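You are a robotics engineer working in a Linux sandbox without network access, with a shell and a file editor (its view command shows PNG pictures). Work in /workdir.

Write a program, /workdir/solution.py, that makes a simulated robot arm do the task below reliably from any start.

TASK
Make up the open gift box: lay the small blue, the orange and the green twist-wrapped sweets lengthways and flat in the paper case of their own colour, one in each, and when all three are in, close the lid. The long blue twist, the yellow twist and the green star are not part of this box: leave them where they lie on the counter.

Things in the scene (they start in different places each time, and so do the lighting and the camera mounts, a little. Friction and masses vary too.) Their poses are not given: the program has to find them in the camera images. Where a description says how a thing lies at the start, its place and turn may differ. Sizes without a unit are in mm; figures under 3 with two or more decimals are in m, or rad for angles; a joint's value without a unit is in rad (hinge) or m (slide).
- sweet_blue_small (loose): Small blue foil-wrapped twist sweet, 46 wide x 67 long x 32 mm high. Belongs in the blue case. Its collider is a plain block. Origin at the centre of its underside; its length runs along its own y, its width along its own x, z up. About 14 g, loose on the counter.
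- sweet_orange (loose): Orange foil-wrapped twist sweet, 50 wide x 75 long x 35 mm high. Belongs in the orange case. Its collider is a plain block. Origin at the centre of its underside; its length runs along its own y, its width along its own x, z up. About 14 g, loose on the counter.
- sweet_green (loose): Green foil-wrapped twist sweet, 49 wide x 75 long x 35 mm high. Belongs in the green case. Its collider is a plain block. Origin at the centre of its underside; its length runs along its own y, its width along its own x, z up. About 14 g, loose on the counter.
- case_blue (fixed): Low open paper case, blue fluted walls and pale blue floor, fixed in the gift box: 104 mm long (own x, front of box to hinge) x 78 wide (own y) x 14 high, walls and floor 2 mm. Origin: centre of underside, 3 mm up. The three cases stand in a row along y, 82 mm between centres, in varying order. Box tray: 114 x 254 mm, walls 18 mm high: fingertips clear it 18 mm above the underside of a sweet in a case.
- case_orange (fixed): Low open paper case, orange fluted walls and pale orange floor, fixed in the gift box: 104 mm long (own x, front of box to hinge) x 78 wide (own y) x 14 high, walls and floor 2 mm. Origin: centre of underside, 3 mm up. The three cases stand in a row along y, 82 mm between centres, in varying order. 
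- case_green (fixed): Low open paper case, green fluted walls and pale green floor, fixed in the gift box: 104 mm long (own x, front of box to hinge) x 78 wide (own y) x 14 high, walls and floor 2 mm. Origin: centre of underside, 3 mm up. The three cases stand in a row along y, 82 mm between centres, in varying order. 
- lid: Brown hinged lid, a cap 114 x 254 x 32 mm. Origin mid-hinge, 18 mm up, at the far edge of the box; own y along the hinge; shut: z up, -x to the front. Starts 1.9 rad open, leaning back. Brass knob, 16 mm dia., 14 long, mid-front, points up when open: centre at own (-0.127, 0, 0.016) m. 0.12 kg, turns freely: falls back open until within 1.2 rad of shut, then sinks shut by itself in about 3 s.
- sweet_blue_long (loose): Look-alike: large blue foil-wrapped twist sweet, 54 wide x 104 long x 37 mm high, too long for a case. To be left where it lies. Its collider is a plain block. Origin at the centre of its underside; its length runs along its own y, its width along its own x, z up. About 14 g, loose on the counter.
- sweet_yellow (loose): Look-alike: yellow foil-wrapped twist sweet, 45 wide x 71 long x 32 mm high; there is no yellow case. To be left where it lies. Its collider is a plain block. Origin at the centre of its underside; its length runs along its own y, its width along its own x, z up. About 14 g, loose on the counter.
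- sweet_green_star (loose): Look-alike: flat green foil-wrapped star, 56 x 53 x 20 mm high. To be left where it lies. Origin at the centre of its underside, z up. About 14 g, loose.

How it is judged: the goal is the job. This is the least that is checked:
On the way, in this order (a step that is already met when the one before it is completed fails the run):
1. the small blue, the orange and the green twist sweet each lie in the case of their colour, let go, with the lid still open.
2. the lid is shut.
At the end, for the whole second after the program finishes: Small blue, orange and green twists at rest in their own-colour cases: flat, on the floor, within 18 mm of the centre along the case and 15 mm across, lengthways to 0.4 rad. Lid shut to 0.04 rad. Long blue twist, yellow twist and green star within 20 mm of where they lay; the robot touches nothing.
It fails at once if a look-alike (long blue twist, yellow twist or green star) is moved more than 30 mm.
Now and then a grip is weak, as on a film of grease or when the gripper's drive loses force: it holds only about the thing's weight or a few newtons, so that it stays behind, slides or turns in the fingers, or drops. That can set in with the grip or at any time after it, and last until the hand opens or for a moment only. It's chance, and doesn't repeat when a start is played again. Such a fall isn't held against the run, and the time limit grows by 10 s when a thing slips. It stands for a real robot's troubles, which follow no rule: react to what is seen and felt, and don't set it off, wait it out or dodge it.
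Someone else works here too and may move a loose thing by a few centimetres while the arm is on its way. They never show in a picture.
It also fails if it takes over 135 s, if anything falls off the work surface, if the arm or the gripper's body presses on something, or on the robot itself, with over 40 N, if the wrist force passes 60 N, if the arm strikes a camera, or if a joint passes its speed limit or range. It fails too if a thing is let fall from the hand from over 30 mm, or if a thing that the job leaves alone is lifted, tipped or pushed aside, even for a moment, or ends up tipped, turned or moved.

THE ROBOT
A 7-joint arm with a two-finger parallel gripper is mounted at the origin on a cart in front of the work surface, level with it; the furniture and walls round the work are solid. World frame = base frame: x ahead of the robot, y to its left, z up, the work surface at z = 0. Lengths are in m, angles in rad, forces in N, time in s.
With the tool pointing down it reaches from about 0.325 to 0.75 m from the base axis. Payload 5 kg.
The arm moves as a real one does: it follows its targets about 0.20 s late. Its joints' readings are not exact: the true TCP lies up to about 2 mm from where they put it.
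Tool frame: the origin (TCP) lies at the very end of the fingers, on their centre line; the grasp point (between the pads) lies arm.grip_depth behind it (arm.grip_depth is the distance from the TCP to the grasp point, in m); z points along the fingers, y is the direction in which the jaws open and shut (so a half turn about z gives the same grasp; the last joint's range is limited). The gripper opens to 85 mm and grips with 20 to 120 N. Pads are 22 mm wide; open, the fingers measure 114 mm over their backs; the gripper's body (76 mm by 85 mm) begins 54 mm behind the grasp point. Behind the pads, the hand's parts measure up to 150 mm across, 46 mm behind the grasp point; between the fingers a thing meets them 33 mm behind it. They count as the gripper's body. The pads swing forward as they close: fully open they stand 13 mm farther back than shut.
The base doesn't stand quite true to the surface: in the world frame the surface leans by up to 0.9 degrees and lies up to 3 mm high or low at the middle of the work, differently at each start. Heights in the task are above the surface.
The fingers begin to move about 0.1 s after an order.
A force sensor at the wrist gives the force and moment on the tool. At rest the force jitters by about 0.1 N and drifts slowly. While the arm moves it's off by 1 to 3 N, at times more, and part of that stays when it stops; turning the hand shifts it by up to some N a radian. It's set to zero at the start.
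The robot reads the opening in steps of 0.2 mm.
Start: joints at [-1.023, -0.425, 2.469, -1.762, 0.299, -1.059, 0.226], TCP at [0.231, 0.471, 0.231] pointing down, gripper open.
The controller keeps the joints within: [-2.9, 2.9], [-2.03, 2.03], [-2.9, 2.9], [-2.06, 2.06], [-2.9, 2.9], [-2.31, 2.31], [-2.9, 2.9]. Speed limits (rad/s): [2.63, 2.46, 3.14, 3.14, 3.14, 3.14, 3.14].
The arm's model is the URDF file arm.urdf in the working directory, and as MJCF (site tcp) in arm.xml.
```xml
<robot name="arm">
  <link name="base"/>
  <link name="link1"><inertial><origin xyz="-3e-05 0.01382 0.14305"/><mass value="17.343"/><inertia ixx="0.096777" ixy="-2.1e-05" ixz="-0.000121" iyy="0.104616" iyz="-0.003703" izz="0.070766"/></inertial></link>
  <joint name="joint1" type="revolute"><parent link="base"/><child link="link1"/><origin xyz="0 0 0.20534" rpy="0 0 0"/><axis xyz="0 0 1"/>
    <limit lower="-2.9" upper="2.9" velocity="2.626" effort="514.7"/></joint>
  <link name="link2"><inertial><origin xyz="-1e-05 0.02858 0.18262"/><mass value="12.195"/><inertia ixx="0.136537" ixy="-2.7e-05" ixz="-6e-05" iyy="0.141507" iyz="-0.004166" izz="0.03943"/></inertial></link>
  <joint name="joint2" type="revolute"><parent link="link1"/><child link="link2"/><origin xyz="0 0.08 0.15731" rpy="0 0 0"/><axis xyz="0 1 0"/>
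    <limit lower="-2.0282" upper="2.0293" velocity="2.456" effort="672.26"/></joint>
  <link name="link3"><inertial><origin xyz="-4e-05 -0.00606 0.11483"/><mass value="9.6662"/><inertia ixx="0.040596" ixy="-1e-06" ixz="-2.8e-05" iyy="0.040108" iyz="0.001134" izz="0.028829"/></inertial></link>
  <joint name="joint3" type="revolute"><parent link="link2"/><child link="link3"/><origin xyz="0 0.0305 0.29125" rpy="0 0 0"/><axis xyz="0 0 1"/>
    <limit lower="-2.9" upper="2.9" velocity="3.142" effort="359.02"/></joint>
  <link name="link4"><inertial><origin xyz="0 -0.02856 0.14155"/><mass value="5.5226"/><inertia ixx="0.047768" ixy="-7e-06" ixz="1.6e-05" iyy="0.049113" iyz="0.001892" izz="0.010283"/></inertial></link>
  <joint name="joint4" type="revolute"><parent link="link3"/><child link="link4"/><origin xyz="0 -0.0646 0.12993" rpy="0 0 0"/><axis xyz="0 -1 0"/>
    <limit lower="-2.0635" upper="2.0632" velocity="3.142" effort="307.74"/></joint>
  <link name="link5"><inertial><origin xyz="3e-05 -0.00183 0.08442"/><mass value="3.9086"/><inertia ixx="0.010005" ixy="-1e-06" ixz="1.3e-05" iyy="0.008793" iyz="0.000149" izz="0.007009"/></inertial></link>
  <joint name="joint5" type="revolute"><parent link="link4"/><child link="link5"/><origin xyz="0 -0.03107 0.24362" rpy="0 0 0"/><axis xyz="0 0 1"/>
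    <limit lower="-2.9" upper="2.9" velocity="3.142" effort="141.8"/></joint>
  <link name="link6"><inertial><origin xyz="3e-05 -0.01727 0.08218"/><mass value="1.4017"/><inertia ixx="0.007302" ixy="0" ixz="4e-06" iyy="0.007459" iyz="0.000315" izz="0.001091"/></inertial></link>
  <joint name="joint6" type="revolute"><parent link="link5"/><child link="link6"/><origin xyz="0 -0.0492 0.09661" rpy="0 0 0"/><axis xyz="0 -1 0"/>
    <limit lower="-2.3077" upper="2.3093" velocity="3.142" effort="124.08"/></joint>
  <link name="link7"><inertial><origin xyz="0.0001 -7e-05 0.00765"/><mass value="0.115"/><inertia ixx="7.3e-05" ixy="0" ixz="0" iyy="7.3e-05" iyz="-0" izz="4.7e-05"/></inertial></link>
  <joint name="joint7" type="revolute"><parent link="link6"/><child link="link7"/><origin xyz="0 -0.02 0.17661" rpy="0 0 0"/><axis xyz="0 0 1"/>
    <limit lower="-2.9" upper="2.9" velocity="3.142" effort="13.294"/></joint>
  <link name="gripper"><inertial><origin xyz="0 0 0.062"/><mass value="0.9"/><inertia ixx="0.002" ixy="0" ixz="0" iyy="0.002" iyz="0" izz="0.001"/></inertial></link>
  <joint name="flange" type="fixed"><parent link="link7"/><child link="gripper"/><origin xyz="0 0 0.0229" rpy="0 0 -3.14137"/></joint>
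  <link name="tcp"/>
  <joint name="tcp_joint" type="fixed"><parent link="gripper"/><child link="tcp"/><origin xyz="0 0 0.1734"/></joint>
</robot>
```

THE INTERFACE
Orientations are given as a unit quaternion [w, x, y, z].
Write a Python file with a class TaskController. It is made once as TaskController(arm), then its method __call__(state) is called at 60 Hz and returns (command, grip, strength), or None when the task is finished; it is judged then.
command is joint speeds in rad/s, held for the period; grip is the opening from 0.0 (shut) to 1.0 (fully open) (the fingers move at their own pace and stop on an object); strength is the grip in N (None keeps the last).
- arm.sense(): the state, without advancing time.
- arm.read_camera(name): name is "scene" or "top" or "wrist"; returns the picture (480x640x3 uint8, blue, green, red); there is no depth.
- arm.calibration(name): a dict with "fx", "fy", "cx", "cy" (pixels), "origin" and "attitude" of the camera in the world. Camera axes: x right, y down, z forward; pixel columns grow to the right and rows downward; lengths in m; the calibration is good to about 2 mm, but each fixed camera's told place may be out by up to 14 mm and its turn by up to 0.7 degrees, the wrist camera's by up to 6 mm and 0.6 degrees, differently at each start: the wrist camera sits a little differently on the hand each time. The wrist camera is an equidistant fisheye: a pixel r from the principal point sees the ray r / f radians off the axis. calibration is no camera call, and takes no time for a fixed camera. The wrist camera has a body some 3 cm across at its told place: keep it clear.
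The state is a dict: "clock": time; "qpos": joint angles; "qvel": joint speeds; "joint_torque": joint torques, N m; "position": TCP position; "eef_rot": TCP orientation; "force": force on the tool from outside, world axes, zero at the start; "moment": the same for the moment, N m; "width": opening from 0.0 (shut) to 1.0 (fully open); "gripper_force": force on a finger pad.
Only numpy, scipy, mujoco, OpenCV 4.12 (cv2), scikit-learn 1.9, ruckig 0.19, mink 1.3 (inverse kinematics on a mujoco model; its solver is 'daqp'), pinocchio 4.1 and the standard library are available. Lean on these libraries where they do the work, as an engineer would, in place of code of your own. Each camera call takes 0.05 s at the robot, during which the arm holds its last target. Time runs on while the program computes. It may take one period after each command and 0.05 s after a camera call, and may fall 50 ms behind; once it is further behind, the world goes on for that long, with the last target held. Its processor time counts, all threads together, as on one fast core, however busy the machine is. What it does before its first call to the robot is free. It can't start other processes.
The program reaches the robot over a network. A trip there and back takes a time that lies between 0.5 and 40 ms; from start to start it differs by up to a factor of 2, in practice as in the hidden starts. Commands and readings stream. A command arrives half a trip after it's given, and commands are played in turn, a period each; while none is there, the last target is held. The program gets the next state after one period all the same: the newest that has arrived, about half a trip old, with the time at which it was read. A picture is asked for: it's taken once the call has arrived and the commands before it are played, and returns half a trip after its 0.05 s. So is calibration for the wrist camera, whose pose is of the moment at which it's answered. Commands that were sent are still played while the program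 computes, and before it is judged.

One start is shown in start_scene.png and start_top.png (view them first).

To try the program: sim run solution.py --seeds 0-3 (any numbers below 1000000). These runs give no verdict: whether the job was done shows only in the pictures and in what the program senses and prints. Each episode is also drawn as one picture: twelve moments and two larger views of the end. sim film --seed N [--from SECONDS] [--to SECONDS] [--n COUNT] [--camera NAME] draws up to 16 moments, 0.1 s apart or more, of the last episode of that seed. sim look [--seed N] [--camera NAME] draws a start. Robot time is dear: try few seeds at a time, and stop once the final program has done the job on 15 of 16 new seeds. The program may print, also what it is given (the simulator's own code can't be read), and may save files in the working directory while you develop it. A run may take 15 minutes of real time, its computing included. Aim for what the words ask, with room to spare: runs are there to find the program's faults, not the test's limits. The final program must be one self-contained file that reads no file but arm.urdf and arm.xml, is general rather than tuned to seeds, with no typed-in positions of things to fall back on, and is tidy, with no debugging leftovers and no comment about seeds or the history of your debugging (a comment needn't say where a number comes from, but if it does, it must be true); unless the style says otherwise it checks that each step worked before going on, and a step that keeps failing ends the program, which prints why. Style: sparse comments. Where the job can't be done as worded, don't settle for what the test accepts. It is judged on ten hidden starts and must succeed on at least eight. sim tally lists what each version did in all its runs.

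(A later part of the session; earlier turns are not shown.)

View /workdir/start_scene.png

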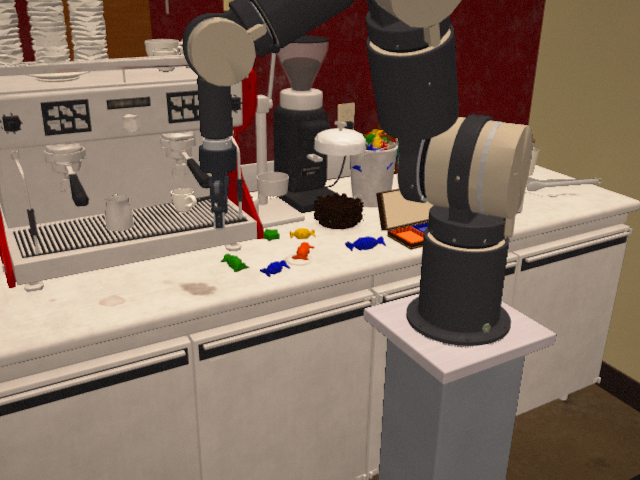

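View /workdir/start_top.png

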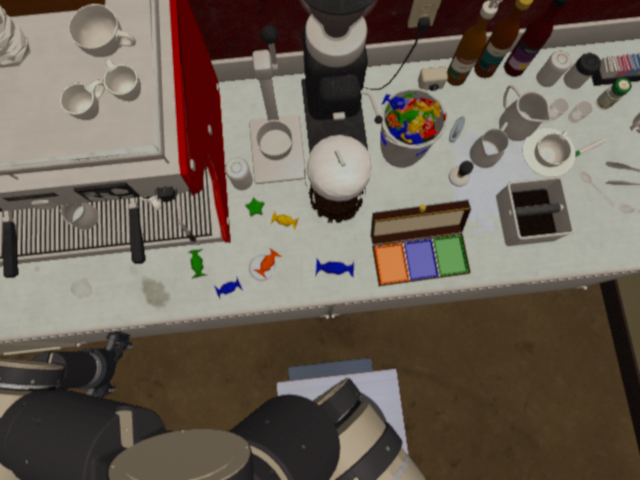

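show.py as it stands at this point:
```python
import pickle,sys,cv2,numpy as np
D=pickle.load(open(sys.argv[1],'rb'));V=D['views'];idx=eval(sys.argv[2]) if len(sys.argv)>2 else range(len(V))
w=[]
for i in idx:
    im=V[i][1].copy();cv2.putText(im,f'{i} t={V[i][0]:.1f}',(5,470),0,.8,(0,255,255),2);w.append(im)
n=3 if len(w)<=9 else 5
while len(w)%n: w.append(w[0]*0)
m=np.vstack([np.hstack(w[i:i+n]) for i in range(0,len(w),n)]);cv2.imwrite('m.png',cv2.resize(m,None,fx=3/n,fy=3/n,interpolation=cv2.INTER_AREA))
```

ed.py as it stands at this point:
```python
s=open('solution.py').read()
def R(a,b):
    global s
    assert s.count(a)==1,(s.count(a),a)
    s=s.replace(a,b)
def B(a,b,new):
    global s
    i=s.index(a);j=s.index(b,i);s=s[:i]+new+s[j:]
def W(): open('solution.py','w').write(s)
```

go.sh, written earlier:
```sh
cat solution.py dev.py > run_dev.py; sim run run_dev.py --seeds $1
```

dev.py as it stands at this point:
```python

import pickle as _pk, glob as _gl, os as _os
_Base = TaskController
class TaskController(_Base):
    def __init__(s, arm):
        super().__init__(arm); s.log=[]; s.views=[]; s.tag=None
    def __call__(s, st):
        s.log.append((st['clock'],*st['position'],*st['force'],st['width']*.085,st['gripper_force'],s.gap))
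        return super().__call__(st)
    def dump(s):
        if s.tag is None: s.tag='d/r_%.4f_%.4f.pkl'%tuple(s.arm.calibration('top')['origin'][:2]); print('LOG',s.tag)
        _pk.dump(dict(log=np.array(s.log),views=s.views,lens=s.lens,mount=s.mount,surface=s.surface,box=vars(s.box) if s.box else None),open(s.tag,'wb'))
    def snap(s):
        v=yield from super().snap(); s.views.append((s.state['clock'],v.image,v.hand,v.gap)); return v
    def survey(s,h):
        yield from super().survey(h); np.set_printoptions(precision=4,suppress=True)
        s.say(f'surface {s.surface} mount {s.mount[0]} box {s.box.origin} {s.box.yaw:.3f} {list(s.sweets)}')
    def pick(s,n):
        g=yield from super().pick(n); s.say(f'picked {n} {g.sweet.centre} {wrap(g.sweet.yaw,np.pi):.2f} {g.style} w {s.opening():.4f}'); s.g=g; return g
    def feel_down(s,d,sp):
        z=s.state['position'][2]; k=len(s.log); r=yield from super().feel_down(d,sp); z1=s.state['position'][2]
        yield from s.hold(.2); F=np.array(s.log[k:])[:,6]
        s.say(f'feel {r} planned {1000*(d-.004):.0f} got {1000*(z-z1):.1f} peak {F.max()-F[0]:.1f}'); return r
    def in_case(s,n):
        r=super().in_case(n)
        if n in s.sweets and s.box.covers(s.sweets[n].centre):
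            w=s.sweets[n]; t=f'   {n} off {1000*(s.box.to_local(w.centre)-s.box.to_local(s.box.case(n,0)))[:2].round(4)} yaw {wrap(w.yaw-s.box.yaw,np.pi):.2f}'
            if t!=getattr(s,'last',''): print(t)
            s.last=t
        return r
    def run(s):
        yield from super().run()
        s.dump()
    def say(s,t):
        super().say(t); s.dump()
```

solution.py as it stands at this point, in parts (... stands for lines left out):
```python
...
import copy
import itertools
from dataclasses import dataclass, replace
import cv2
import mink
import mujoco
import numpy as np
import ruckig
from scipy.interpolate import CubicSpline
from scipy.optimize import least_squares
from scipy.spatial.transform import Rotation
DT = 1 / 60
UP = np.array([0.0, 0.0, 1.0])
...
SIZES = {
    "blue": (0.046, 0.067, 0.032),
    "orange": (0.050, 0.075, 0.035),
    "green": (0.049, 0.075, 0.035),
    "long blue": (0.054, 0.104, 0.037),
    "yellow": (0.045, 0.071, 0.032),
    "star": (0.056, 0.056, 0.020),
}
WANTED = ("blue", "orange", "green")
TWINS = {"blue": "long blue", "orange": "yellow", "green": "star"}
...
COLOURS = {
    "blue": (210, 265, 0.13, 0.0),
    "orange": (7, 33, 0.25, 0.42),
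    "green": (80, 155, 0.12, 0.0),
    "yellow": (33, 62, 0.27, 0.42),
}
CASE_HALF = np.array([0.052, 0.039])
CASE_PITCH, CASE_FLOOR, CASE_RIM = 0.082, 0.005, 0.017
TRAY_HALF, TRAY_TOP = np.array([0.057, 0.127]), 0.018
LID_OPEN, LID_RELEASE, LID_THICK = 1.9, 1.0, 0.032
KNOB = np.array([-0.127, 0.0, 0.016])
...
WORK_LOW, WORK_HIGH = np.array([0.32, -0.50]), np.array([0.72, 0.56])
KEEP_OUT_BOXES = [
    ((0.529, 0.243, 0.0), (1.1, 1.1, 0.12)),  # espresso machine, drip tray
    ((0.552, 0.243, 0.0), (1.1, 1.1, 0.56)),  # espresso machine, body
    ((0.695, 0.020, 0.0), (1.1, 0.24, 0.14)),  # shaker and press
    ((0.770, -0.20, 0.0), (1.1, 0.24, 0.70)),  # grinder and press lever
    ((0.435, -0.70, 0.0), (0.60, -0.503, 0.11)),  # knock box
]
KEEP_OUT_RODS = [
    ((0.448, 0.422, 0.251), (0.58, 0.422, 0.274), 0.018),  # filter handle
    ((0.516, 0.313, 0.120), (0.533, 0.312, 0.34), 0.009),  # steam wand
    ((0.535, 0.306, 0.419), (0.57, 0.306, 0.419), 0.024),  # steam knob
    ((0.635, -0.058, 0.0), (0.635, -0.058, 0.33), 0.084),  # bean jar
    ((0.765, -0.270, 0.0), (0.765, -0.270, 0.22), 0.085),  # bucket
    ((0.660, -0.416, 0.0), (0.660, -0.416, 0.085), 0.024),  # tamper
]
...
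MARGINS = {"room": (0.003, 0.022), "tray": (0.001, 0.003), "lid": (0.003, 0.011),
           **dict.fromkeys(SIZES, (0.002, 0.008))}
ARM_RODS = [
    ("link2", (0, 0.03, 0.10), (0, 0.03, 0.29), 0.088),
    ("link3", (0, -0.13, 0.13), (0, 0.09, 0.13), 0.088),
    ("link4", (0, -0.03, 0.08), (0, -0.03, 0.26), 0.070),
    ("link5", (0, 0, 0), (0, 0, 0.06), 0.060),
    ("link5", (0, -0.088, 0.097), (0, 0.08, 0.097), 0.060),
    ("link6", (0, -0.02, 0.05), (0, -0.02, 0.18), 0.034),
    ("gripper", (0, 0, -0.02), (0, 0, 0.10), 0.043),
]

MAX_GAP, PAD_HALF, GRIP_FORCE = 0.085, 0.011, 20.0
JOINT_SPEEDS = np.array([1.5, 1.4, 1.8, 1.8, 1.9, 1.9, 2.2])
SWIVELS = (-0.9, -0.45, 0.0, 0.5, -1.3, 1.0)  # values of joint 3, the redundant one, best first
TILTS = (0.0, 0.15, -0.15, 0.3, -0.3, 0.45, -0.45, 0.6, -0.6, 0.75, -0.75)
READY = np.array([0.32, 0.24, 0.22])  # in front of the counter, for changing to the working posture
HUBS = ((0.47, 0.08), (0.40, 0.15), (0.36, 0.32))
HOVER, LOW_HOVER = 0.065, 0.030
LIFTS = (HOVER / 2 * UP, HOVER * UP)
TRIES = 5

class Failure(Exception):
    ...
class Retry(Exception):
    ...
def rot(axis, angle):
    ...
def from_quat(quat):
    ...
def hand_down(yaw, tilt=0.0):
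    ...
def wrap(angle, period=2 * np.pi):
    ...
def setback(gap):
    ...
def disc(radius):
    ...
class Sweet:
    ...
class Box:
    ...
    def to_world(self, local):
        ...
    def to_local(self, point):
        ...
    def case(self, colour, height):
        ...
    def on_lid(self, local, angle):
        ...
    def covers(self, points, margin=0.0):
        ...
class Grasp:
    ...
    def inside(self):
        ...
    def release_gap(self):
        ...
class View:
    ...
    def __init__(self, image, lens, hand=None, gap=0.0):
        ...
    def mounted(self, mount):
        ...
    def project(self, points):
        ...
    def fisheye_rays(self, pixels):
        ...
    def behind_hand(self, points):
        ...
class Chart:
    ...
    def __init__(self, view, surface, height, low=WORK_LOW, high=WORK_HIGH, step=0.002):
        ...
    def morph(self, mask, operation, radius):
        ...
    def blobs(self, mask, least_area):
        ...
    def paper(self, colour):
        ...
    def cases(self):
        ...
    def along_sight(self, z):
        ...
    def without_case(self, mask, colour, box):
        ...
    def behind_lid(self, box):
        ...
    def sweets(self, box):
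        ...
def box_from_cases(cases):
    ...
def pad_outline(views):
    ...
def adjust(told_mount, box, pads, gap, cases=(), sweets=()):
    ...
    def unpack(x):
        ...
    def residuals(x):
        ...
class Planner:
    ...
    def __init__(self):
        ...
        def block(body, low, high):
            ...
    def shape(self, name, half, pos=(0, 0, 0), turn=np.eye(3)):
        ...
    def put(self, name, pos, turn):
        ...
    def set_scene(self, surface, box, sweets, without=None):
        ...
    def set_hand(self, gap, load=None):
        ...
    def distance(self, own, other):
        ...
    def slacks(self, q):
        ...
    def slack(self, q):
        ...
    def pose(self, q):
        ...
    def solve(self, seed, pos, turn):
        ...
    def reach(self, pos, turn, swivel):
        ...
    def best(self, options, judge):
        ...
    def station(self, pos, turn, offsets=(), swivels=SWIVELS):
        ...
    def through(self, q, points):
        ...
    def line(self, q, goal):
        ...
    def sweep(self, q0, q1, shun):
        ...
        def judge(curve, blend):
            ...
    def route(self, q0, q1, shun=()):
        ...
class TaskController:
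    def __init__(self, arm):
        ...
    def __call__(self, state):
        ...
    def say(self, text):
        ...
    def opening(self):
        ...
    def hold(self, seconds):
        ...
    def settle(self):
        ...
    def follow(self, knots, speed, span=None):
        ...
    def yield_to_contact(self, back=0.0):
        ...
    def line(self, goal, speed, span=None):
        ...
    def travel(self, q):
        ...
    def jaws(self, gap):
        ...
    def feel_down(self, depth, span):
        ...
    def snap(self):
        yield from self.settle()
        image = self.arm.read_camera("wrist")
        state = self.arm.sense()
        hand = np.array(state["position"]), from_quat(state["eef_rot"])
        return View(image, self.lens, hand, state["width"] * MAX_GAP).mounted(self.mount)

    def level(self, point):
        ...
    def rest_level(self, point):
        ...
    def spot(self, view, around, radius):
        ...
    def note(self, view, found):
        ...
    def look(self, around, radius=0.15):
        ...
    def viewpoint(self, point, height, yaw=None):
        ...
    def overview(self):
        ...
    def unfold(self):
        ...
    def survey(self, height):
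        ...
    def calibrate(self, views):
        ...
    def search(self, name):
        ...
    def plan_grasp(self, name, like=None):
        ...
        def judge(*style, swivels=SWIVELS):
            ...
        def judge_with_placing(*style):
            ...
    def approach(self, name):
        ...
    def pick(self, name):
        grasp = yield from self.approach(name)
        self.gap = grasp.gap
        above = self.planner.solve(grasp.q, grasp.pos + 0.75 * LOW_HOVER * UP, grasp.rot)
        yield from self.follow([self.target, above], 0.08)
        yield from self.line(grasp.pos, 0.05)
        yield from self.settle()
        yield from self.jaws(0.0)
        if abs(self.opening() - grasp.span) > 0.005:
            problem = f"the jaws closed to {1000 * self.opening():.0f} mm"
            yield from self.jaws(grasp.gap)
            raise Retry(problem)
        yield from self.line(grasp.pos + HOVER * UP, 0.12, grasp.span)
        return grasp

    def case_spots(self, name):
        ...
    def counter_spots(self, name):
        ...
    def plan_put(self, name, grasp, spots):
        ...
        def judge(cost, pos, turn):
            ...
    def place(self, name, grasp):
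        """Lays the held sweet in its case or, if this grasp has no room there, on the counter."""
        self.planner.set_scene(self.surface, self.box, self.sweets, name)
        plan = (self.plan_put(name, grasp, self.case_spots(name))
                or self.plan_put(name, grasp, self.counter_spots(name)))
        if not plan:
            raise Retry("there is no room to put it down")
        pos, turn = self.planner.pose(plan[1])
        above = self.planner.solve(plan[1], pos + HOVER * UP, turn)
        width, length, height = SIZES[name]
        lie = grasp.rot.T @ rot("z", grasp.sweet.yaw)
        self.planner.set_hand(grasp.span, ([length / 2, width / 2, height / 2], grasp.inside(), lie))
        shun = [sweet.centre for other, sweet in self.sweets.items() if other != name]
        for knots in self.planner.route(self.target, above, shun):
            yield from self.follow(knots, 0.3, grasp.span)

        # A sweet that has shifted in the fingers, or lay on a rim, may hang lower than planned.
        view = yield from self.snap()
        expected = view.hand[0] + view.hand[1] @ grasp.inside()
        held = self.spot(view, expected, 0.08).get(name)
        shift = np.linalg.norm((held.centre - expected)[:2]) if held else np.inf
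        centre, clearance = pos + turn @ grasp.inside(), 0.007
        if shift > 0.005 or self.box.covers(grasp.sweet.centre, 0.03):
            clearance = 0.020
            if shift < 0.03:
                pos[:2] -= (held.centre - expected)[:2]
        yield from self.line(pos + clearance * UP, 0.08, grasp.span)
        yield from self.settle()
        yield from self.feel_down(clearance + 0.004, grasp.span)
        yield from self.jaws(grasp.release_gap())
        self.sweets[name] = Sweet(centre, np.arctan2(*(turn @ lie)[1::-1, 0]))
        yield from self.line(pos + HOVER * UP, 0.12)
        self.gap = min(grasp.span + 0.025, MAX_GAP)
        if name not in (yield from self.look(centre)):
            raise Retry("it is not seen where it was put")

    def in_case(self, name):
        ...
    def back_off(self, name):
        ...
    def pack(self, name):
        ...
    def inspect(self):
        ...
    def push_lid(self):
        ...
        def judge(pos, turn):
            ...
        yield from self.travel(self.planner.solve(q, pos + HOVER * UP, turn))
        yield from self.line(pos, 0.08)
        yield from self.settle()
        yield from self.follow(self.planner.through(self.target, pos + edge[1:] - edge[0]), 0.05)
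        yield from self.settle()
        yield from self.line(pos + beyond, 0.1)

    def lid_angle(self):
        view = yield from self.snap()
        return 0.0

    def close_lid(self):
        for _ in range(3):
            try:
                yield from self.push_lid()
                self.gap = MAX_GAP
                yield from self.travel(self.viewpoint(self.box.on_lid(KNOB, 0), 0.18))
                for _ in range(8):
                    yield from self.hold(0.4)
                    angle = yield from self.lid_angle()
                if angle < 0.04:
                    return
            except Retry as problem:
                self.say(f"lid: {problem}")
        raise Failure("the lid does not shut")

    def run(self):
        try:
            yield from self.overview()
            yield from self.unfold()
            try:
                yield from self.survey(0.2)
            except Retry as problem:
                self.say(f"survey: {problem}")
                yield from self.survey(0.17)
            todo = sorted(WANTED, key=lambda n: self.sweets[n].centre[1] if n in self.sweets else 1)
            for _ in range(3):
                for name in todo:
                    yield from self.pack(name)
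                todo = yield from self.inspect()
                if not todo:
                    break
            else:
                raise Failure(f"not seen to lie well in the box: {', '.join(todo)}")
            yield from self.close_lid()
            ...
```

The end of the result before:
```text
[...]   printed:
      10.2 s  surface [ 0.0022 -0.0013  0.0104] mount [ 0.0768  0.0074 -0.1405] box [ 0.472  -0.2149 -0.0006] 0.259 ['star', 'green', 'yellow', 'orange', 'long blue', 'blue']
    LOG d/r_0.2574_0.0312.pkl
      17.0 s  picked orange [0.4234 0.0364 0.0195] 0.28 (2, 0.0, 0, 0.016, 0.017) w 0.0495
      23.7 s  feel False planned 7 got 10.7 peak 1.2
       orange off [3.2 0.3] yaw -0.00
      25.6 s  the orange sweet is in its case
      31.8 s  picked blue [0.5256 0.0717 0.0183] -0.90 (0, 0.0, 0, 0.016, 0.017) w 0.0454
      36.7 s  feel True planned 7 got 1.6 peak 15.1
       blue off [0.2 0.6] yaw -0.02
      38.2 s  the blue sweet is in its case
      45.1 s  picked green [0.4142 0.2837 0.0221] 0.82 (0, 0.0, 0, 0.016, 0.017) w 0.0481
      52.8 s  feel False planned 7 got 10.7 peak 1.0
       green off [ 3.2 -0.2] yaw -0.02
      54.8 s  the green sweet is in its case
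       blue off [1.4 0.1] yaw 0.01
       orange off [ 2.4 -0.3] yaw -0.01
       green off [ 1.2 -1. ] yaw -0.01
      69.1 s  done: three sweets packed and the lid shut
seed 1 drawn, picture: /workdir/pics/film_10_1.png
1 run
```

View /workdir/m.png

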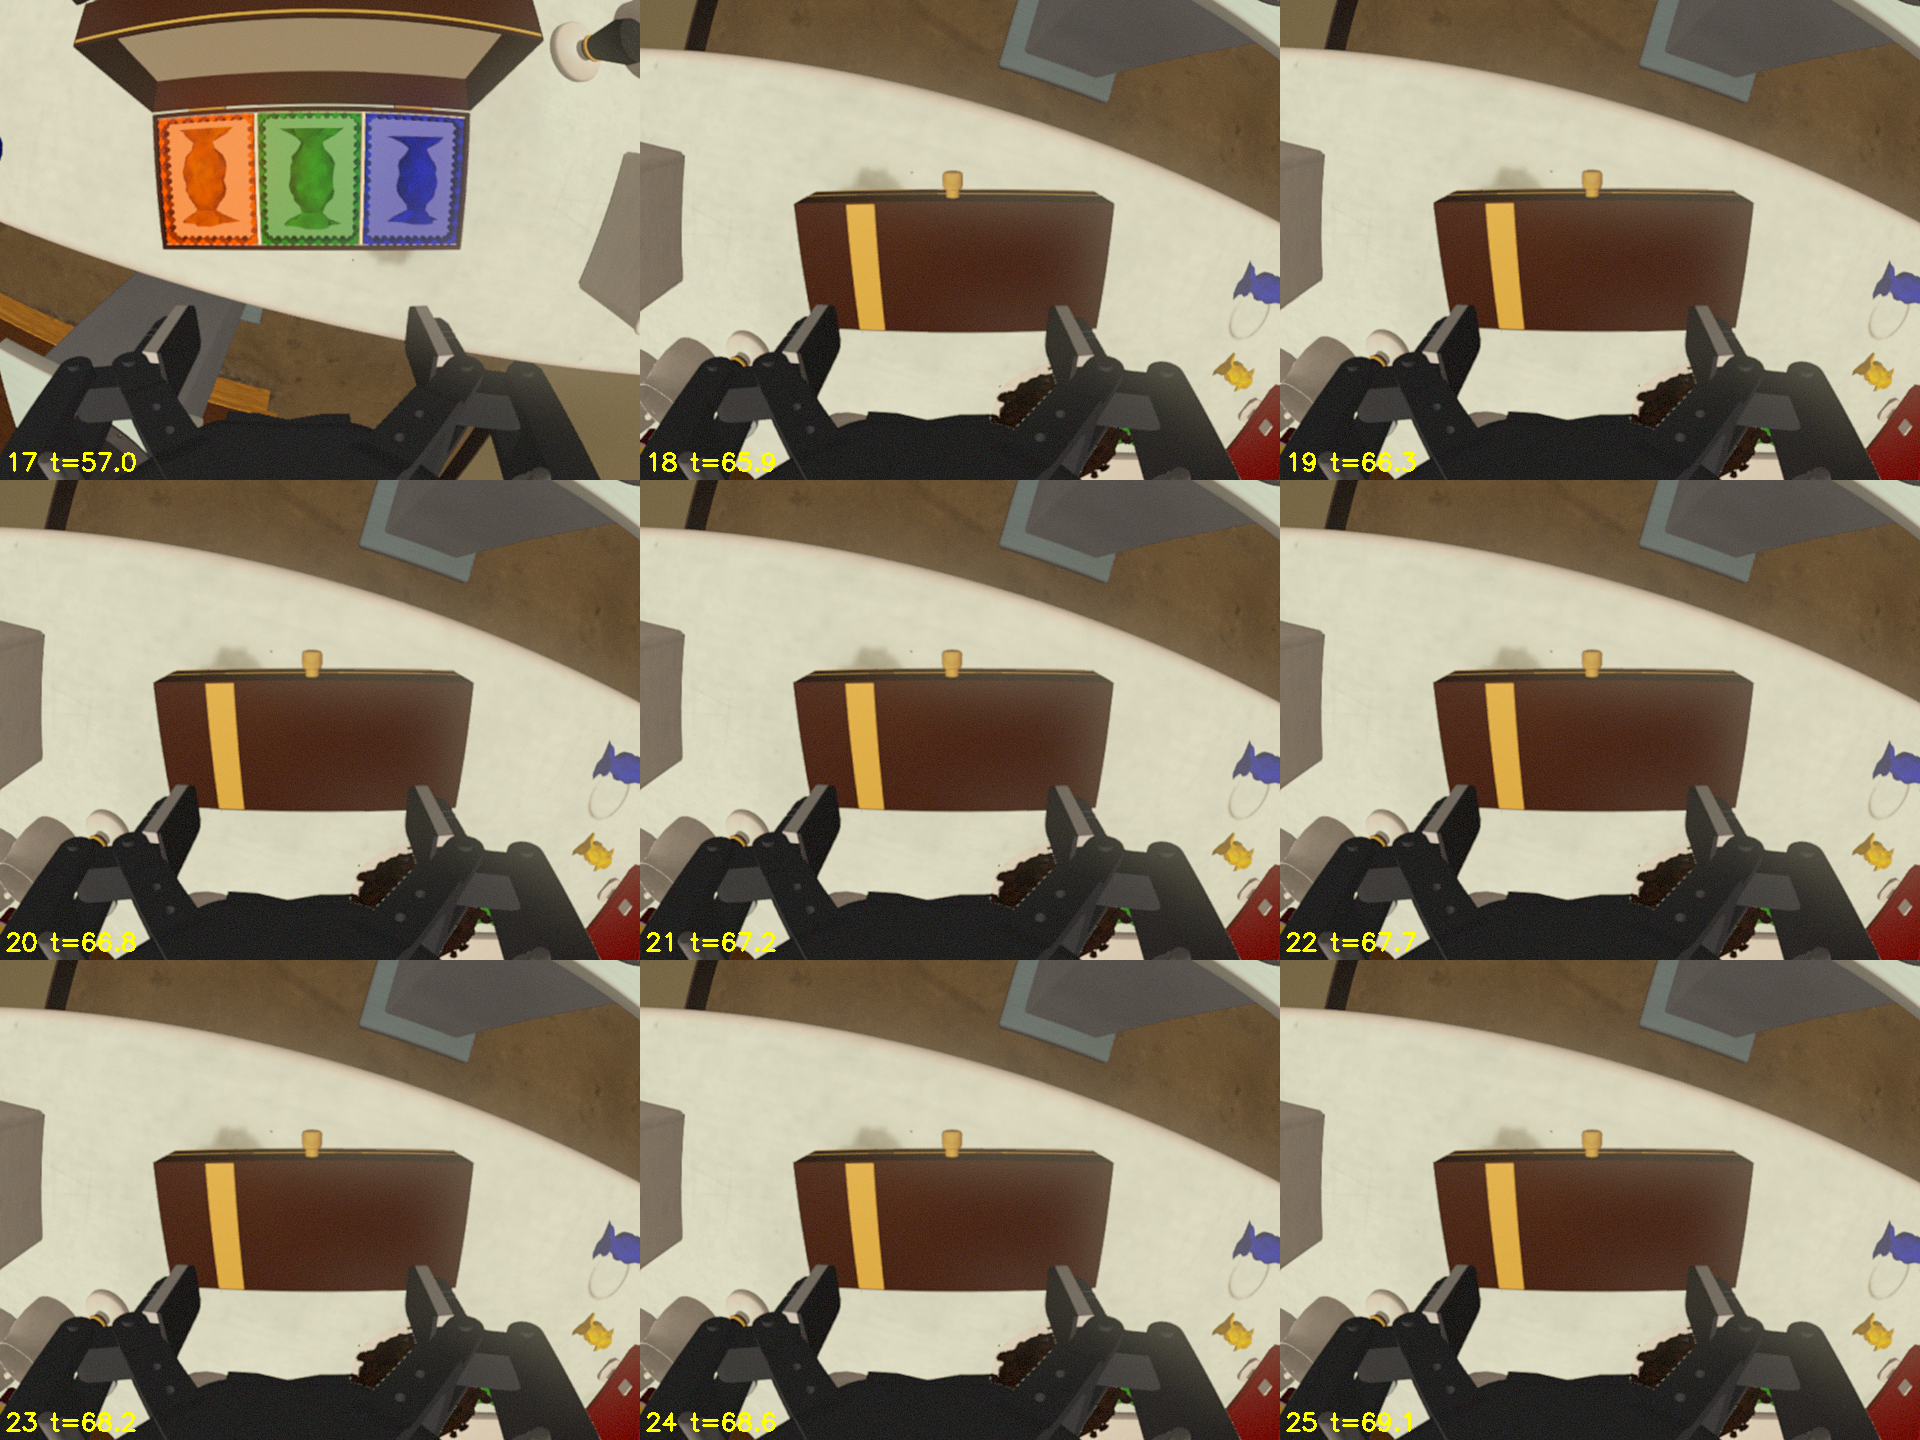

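```bash
cd /workdir; cat > plot.py <<'E'
import pickle,numpy as np,sys,cv2
L=pickle.load(open(sys.argv[1],'rb'))['log'];rows=[]
for a,b in eval(sys.argv[2]):
    l=L[(L[:,0]>a)&(L[:,0]<b)];im=np.full((260,1500,3),255,'u1');x=(l[:,0]-a)/(b-a)*1500
    for y,c in ((l[:,6]*8,(0,0,255)),(l[:,3]*2000,(0,0,0)),(l[:,7]*3000,(255,0,0)),(l[:,8]*4,(0,160,0)),(np.hypot(l[:,4],l[:,5])*8,(200,0,200))):
        cv2.polylines(im,[np.c_[x,230-y].astype('i4')],False,c)
    for t in range(int(a)+1,int(b)+1): cv2.putText(im,str(t),(int((t-a)/(b-a)*1500),255),0,.5,0)
    cv2.line(im,(0,230),(1500,230),(200,200,200));rows.append(im)
cv2.imwrite('m2.png',np.vstack(rows))
E
python plot.py d/r_0.2574* '[(15,25),(29,38),(43,54),(57,66)]'; python show.py d/r_0.2574* '[6,7,8,10,11,12,14,15,16]'
```

View /workdir/m2.png

View /workdir/m.png

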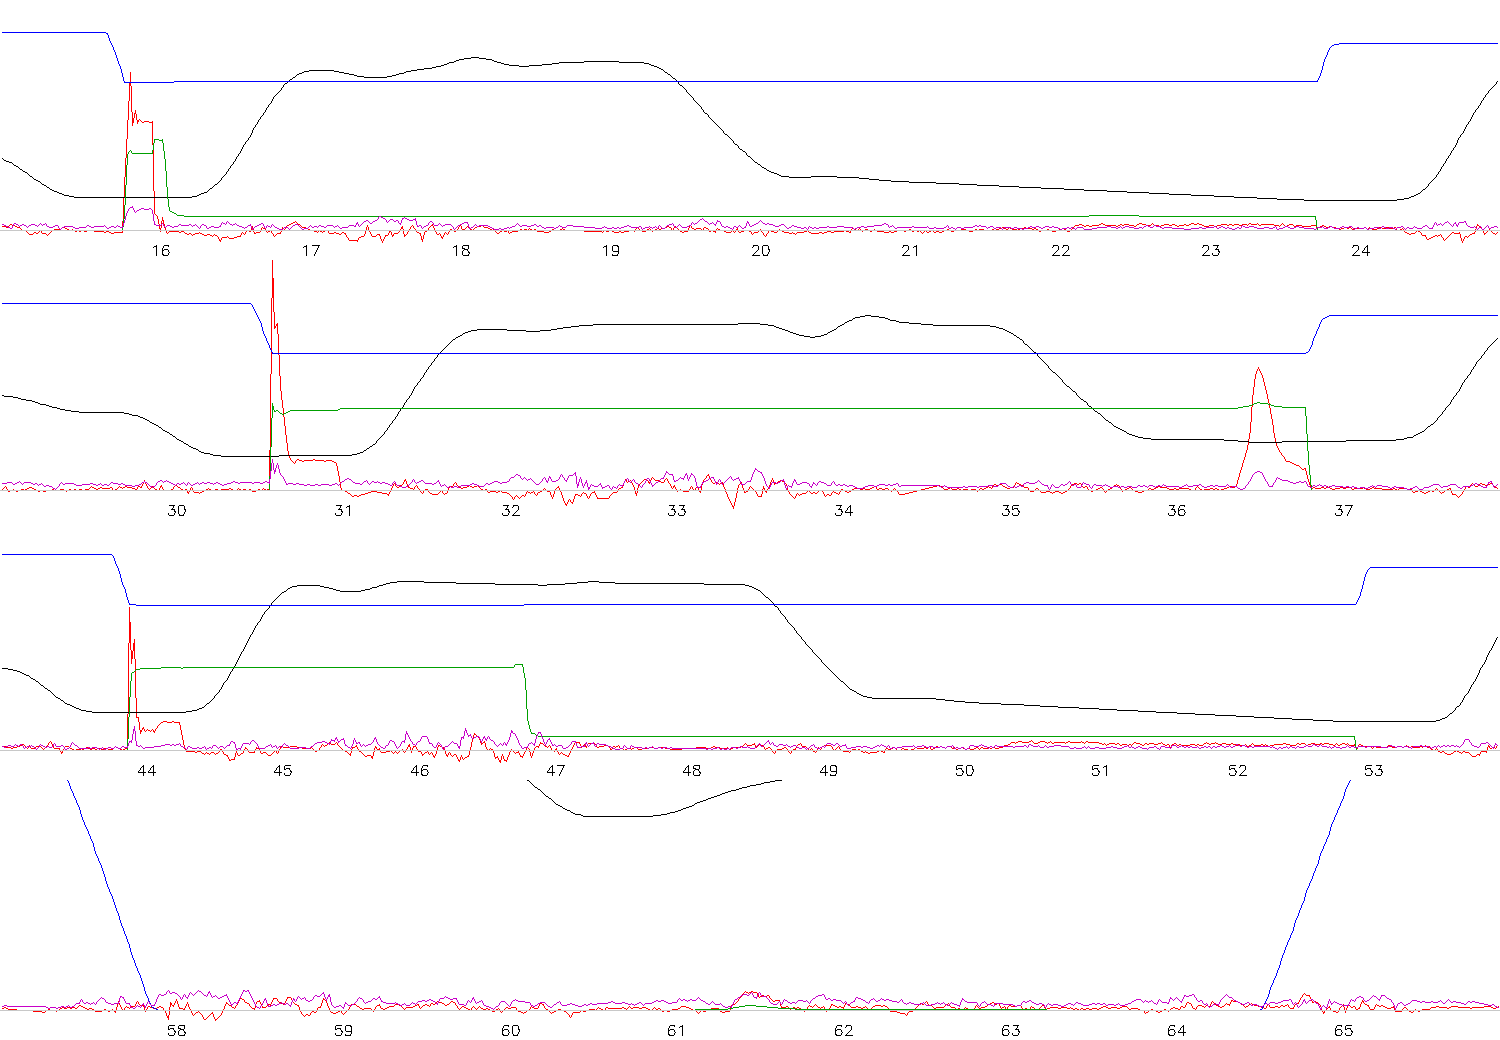

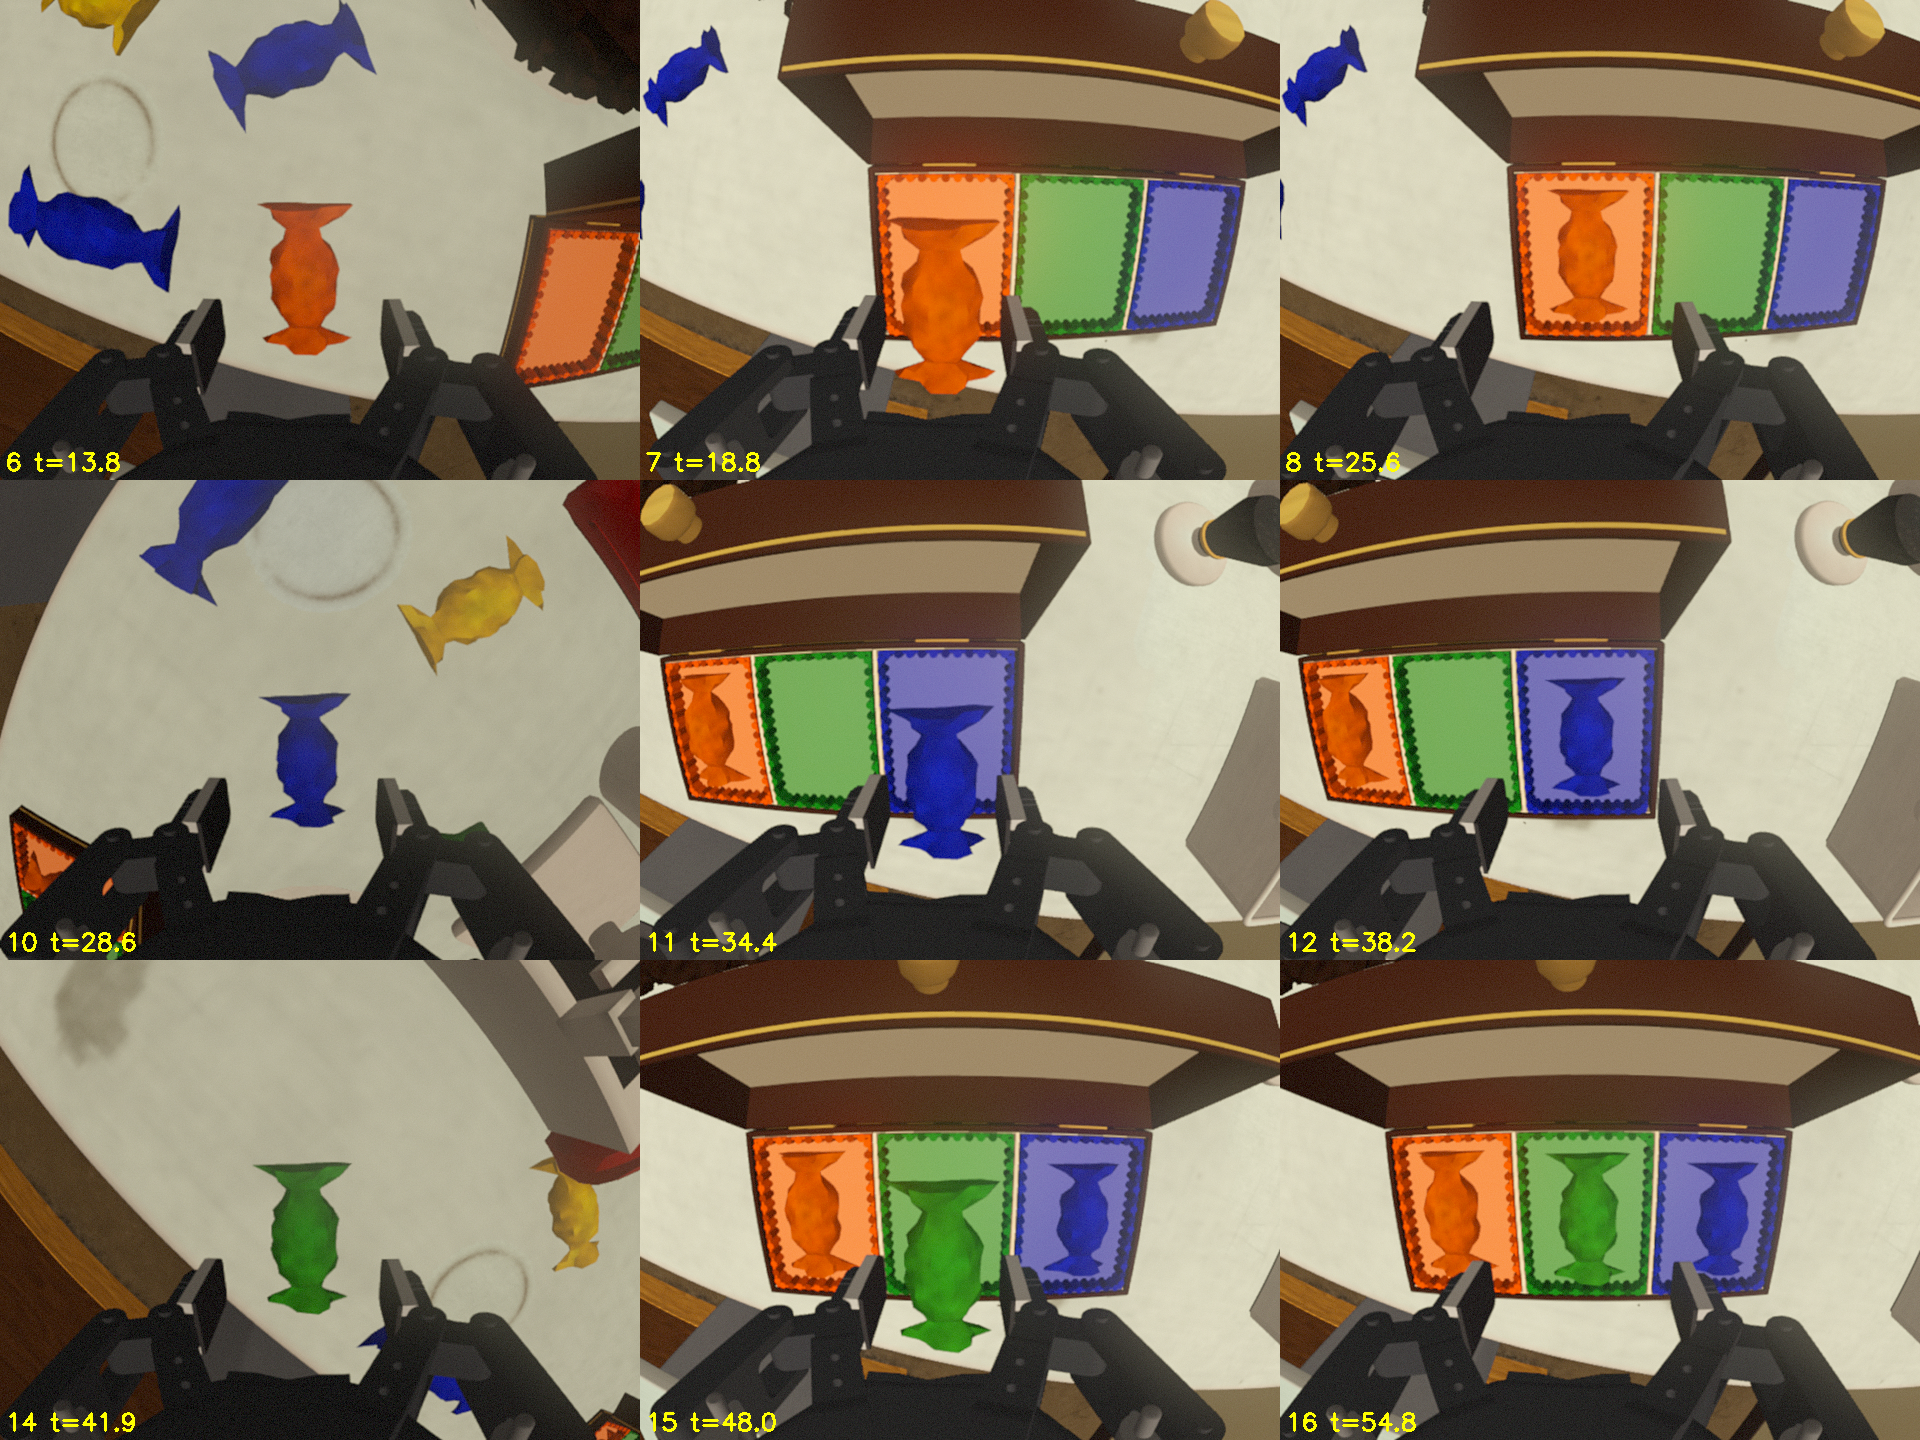

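```bash
cd /workdir; python - <<'E'
from ed import *
R("TILTS = (0.0, 0.15, -0.15, 0.3, -0.3, 0.45, -0.45, 0.6, -0.6, 0.75, -0.75)","TILTS = (0.0, 0.15, -0.15, 0.3, 0.45, 0.6, 0.75)  # further back, the camera would look too slantwise")
R("TILTS[:5]","TILTS[:4]")
R("TRIES = 5","TRIES = 6")
R("grasp.inside(), 0.007","grasp.inside(), 0.009")
R("clearance = 0.020","clearance = 0.022")
R("clearance + 0.004","clearance + 0.002")
R('''        yield from self.jaws(0.0)
''','''        for self.gap in np.arange(grasp.gap, grasp.span - 0.004, -0.03 * DT):
            yield self.target
        yield from self.jaws(0.0)
''')
R('''        yield from self.settle()
        pos = self.planner.pose(self.target)[0]
        if self.gap''','''        yield from self.hold(0.4)
        pos = self.planner.pose(self.target)[0]
        if self.gap''')
B('    def lid_angle(','    def run(','''    def lid_angle(self):
        """The angle at which the lid's knob is seen; infinite unless it is nearly shut."""
        view = yield from self.snap()
        shut = self.box.on_lid(KNOB, 0)
        chart = Chart(view, self.surface, shut[2] - self.level(shut), shut[:2] - 0.04, shut[:2] + 0.04, 0.0005)
        brass = chart.morph(chart.paper("orange") & (chart.bgr.max(-1) > 0.5), cv2.MORPH_OPEN, 0.005)
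        angles = np.arange(-0.1, 0.3, 0.005)
        track = view.project(np.array([self.box.on_lid(KNOB, angle) for angle in angles]))
        for blob, length, _ in chart.blobs(brass, 0.0001):
            misses = np.linalg.norm(track - view.project(blob.centre), axis=1)
            if length < 0.035 and misses.min() < 8:
                return angles[misses.argmin()]
        return np.inf

    def close_lid(self):
        for _ in range(3):
            try:
                yield from self.push_lid()
                self.gap = MAX_GAP
                beside = self.box.to_world([-0.09, 0.17, 0])
                yield from self.travel(self.viewpoint(beside, 0.18, self.box.yaw))
                for _ in range(8):
                    yield from self.hold(0.4)
                    if (yield from self.lid_angle()) < 0.03:
                        return
                raise Retry("it is not seen to be shut")
            except Retry as problem:
                self.say(f"lid: {problem}")
                pos = self.planner.pose(self.target)[0]
                yield from self.line(np.append(pos[:2], max(pos[2], 0.17)), 0.05)
        raise Failure("the lid was not shut in 3 tries")

''')
W()
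s=open('dev.py').read()
s=s.replace("d-.004","d-.002").replace("peak {F.max()-F[0]:.1f}","peak {F.max()-F[0]:.1f} grip {s.state[\"gripper_force\"]:.0f}")
s+='''    def lid_angle(s):
        a=yield from super().lid_angle(); print(f'   lid {a:.3f}'); return a
'''
open('dev.py','w').write(s)
E
OMP_NUM_THREADS=1 OPENBLAS_NUM_THREADS=1 python t2.py
```

```text
102 0.6 orange [0.621 0.212] -0.36 (3, 0.45, -0.012, 0.016, 0.017)
102 0.6 green [0.463 0.309] -1.32 (1, -0.15, 0.012, 0.016, 0.017)
104 0.5 blue [0.499 0.332] 1.08 (3, 0.6, -0.012, 0.016, 0.017)
107 0.4 FAIL grasp green [0.488 0.446] 1.21 there is no room for the hand
109 0.4 orange [0.492 0.335] 1.41 (3, 0.75, 0, 0.016, 0.017)
114 0.4 green [0.486 0.323] 1.30 (3, 0.6, 0, 0.016, 0.017)
115 0.4 blue [0.482 0.28 ] 0.32 (2, 0.6, 0, 0.016, 0.017)
116 0.6 green [0.502 0.29 ] -1.42 (3, 0.75, -0.012, 0.016, 0.017)
118 0.4 FAIL grasp orange [0.598 0.209] -0.64 there is no room for the hand
120 0.6 blue [0.433 0.423] -1.42 (2, 0.75, 0, 0.016, 0.017)
125 0.6 orange [0.6   0.086] 0.66 (3, 0.0, 0, 0.016, 0.017)
126 0.4 orange [ 0.472 -0.036] 0.71 (3, 0.0, 0, 0.016, 0.017)
130 0.8 orange [0.625 0.168] -1.28 (3, 0.3, -0.012, 0.016, 0.017)
130 0.8 green [0.453 0.399] -1.04 (2, 0.75, -0.024, 0.016, 0.017)
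135 0.5 orange [0.633 0.148] 1.28 (3, 0.45, 0, 0.016, 0.017)
136 0.4 green [0.519 0.212] -0.84 (3, 0.6, 0, 0.016, 0.017)
141 0.7 blue [0.637 0.129] 1.35 (3, 0.3, 0, 0.016, 0.017)
144 0.7 orange [0.491 0.361] 0.73 (2, 0.75, -0.024, 0.016, 0.017)
145 0.7 blue [0.615 0.201] -0.77 (3, 0.6, -0.012, 0.016, 0.017)
145 0.7 orange [0.463 0.34 ] -1.53 (1, -0.15, 0, 0.016, 0.017)
147 0.6 FAIL grasp orange [0.614 0.205] 0.02 there is no room for the hand
148 0.5 orange [0.491 0.257] -0.54 (2, 0.6, -0.024, 0.016, 0.017)
148 0.5 blue [0.415 0.425] 0.24 (2, 0.6, 0, 0.016, 0.017)
154 0.7 green [0.501 0.337] 1.48 (3, 0.75, -0.012, 0.016, 0.017)
155 0.5 orange [0.462 0.403] -1.33 (3, 0.75, -0.012, 0.016, 0.017)
157 0.5 green [0.596 0.194] -0.76 (3, 0.6, -0.012, 0.016, 0.017)
158 0.8 orange [0.524 0.191] -0.29 (1, -0.15, 0, 0.016, 0.017)
170 0.5 green [0.445 0.395] -0.85 (2, 0.75, -0.012, 0.016, 0.017)
171 0.5 blue [0.474 0.355] 1.17 (3, 0.6, 0, 0.016, 0.017)
175 0.5 orange [0.48  0.331] 1.57 (3, 0.6, 0, 0.016, 0.017)
176 0.7 green [0.473 0.329] -0.86 (2, 0.75, 0, 0.016, 0.017)
177 0.6 green [0.511 0.256] -0.89 (3, 0.6, -0.012, 0.016, 0.017)
179 0.5 orange [0.488 0.328] -0.74 (2, 0.6, -0.024, 0.016, 0.017)
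180 0.5 blue [0.552 0.054] 0.84 (1, -0.15, 0, 0.016, 0.017)
182 0.5 orange [0.482 0.337] 1.56 (3, 0.6, 0, 0.016, 0.017)
186 0.5 blue [0.464 0.308] 1.52 (1, -0.15, 0.012, 0.016, 0.017)
189 0.3 orange [0.475 0.317] -0.54 (2, 0.6, 0, 0.016, 0.017)
190 0.4 blue [ 0.491 -0.021] 1.24 (1, 0.0, 0, 0.016, 0.017)
193 0.4 green [0.44  0.337] 1.40 (1, 0.0, 0, 0.016, 0.017)
194 0.5 orange [0.415 0.431] 1.05 (0, 0.6, 0, 0.016, 0.017)
195 0.3 orange [0.476 0.328] -0.12 (2, 0.6, 0, 0.016, 0.017)
198 0.5 orange [0.466 0.347] -0.99 (3, 0.3, -0.012, 0.016, 0.017)
199 0.9 blue [0.478 0.352] -0.73 (2, 0.75, 0, 0.016, 0.017)
0.4180440999999999 1.9989222890000002
```

```bash
cd /workdir; sh go.sh 102,116,133,145
```

```text
seed 102: ran (70.15 s, 2.62 s of it while the program computed)
  peaks (forces smoothed over 0.04 s; joint_speed as a share of its limit): {'wrist_N': 17.41, 'joint_speed': 0.69}; upsets: ['sweet_blue_small was moved 26 mm at 2.0 s']
  printed:
      10.2 s  surface [-0.0023  0.0025  0.0142] mount [ 0.0729  0.0052 -0.1466] box [ 0.4533 -0.2433 -0.0046] -0.130 ['star', 'blue', 'orange', 'long blue', 'green', 'yellow']
    LOG d/r_0.2536_0.0088.pkl
      19.1 s  picked orange [0.6127 0.2127 0.0198] -0.33 (3, 0.45, -0.012, 0.016, 0.017) w 0.0738
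      23.8 s  feel True planned 22 got 0.4 peak 4.5 grip 26
       orange off [-3.4 -6.6] yaw -0.00
      25.2 s  the orange sweet is in its case
      33.6 s  picked green [0.456  0.3119 0.0208] -1.28 (2, 0.15, -0.012, 0.016, 0.017) w 0.0479
      40.2 s  feel True planned 22 got 6.2 peak 4.0 grip 29
       green off [ 4.1 -0.2] yaw -0.02
      41.6 s  the green sweet is in its case
      49.6 s  picked blue [0.3649 0.4332 0.0208] 0.66 (2, 0.0, 0, 0.016, 0.017) w 0.0454
      56.5 s  feel True planned 9 got 5.6 peak 20.3 grip 21
       blue off [0.1 0.1] yaw -0.01
      58.5 s  the blue sweet is in its case
       blue off [0.8 0.2] yaw -0.03
       orange off [-7.9 -7.3] yaw -0.00
       green off [ 8.5 -0.7] yaw -0.02
       lid 0.020
      68.5 s  done: three sweets packed and the lid shut
seed 116: ran (76.42 s, 2.58 s of it while the program computed)
  peaks (forces smoothed over 0.04 s; joint_speed as a share of its limit): {'wrist_N': 22.79, 'joint_speed': 0.68}
  printed:
      10.2 s  surface [-0.0012  0.0077  0.0033] mount [ 0.0711  0.0066 -0.1425] box [ 0.4549 -0.2208  0.0015] 0.265 ['star', 'yellow', 'long blue', 'orange', 'green', 'blue']
    LOG d/r_0.2412_0.0195.pkl
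      17.8 s  picked orange [0.4381 0.1037 0.02  ] -0.40 (2, 0.0, 0, 0.016, 0.017) w 0.0490
      24.8 s  feel True planned 9 got 9.6 peak 24.4 grip 22
       orange off [2.3 0.1] yaw -0.01
      26.7 s  the orange sweet is in its case
      34.6 s  picked blue [0.5038 0.1663 0.0192] -0.49 (2, -0.15, 0, 0.016, 0.017) w 0.0454
      43.0 s  feel True planned 22 got 8.9 peak 4.7 grip 21
       blue off [10.4 -3.2] yaw -0.00
      44.9 s  the blue sweet is in its case
      52.8 s  picked green [0.4978 0.2879 0.021 ] -1.39 (3, 0.75, -0.012, 0.016, 0.017) w 0.0740
      61.4 s  feel True planned 9 got 8.0 peak 4.2 grip 23
       green off [-2.3 -0.5] yaw -0.02
      63.4 s  the green sweet is in its case
       blue off [ 8.4 -1.3] yaw 0.16
       orange off [ 2.3 -0.5] yaw -0.02
       green off [-2.9  0.2] yaw -0.00
       lid 0.005
      74.7 s  done: three sweets packed and the lid shut
seed 133: ran (98.08 s, 3.17 s of it while the program computed)
  peaks (forces smoothed over 0.04 s; joint_speed as a share of its limit): {'wrist_N': 12.6, 'joint_speed': 0.67}; upsets: ['sweet_blue_small was moved 21 mm at 4.5 s']
  printed:
      10.2 s  surface [ 0.0001 -0.0005 -0.0001] mount [ 0.0718  0.0036 -0.1391] box [ 0.4944 -0.2492 -0.0001] 0.049 ['star', 'orange', 'green', 'blue', 'long blue', 'yellow']
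    LOG d/r_0.2437_0.0459.pkl
      18.5 s  picked blue [0.5259 0.0348 0.0159] -1.26 (0, -0.15, 0, 0.016, 0.017) w 0.0454
      26.6 s  feel True planned 22 got 8.7 peak 5.4 grip 21
       blue off [ 6.3 -1.9] yaw -0.06
      28.0 s  the blue sweet is in its case
      35.5 s  picked green [0.4557 0.2962 0.0174] 0.75 (0, -0.15, 0, 0.016, 0.017) w 0.0481
      41.9 s  feel True planned 22 got 7.1 peak 7.4 grip 21
       green off [13.1 -1.8] yaw -0.01
      43.4 s  green sweet: to be gripped anew
      50.7 s  picked green [ 0.497  -0.1686  0.0224] 0.04 (2, 0.0, 0, 0.016, 0.017) w 0.0484
      59.6 s  feel True planned 22 got 22.5 peak 8.0 grip 21
       green off [3.6 0.1] yaw -0.02
      61.4 s  the green sweet is in its case
      72.4 s  picked orange [0.4591 0.4614 0.0173] 0.39 (2, 0.75, -0.024, 0.016, 0.017) w 0.0490
      83.9 s  feel True planned 22 got 19.2 peak 10.3 grip 21
       orange off [4.2 0.1] yaw -0.03
      85.8 s  the orange sweet is in its case
       blue off [10.1 -1.9] yaw -0.04
       orange off [5.4 0.6] yaw -0.02
       green off [ 4.7 -0.4] yaw -0.01
       lid 0.010
      96.4 s  done: three sweets packed and the lid shut
seed 145: ran (82.33 s, 2.57 s of it while the program computed)
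  peaks (forces smoothed over 0.04 s; joint_speed as a share of its limit): {'wrist_N': 12.11, 'joint_speed': 0.69}
  printed:
      11.0 s  surface [-0.0025  0.005  -0.0013] mount [ 0.0767  0.0027 -0.1372] box [ 0.523  -0.3164  0.0006] -0.182 ['star', 'long blue', 'orange', 'green', 'yellow', 'blue']
    LOG d/r_0.2185_0.0390.pkl
      20.1 s  picked blue [0.6104 0.2013 0.0163] -0.74 (3, 0.6, -0.012, 0.016, 0.017) w 0.0657
      32.0 s  feel True planned 22 got 19.7 peak 10.3 grip 23
       blue off [-7.1  0.6] yaw -0.00
      33.5 s  the blue sweet is in its case
      41.9 s  picked green [0.4716 0.2167 0.0171] 0.63 (0, -0.15, 0, 0.016, 0.017) w 0.0481
      52.0 s  feel True planned 22 got 18.7 peak 10.6 grip 21
       green off [2.4 0.2] yaw -0.03
      53.5 s  the green sweet is in its case
      62.4 s  picked orange [0.4594 0.3372 0.0169] -1.50 (1, -0.15, 0, 0.016, 0.017) w 0.0740
      69.1 s  feel True planned 9 got 5.9 peak 9.1 grip 24
       orange off [-2.8 -0.4] yaw -0.00
      70.6 s  the orange sweet is in its case
       blue off [-10.7   0.3] yaw -0.02
       orange off [-3.3 -1.1] yaw 0.01
       green off [-3.2  0.4] yaw -0.02
       lid 0.010
      80.7 s  done: three sweets packed and the lid shut
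seed 102 drawn, picture: /workdir/pics/film_14_102.png
seed 116 drawn, picture: /workdir/pics/film_14_116.png
seed 133 drawn, picture: /workdir/pics/film_14_133.png
seed 145 drawn, picture: /workdir/pics/film_14_145.png
4 run
```

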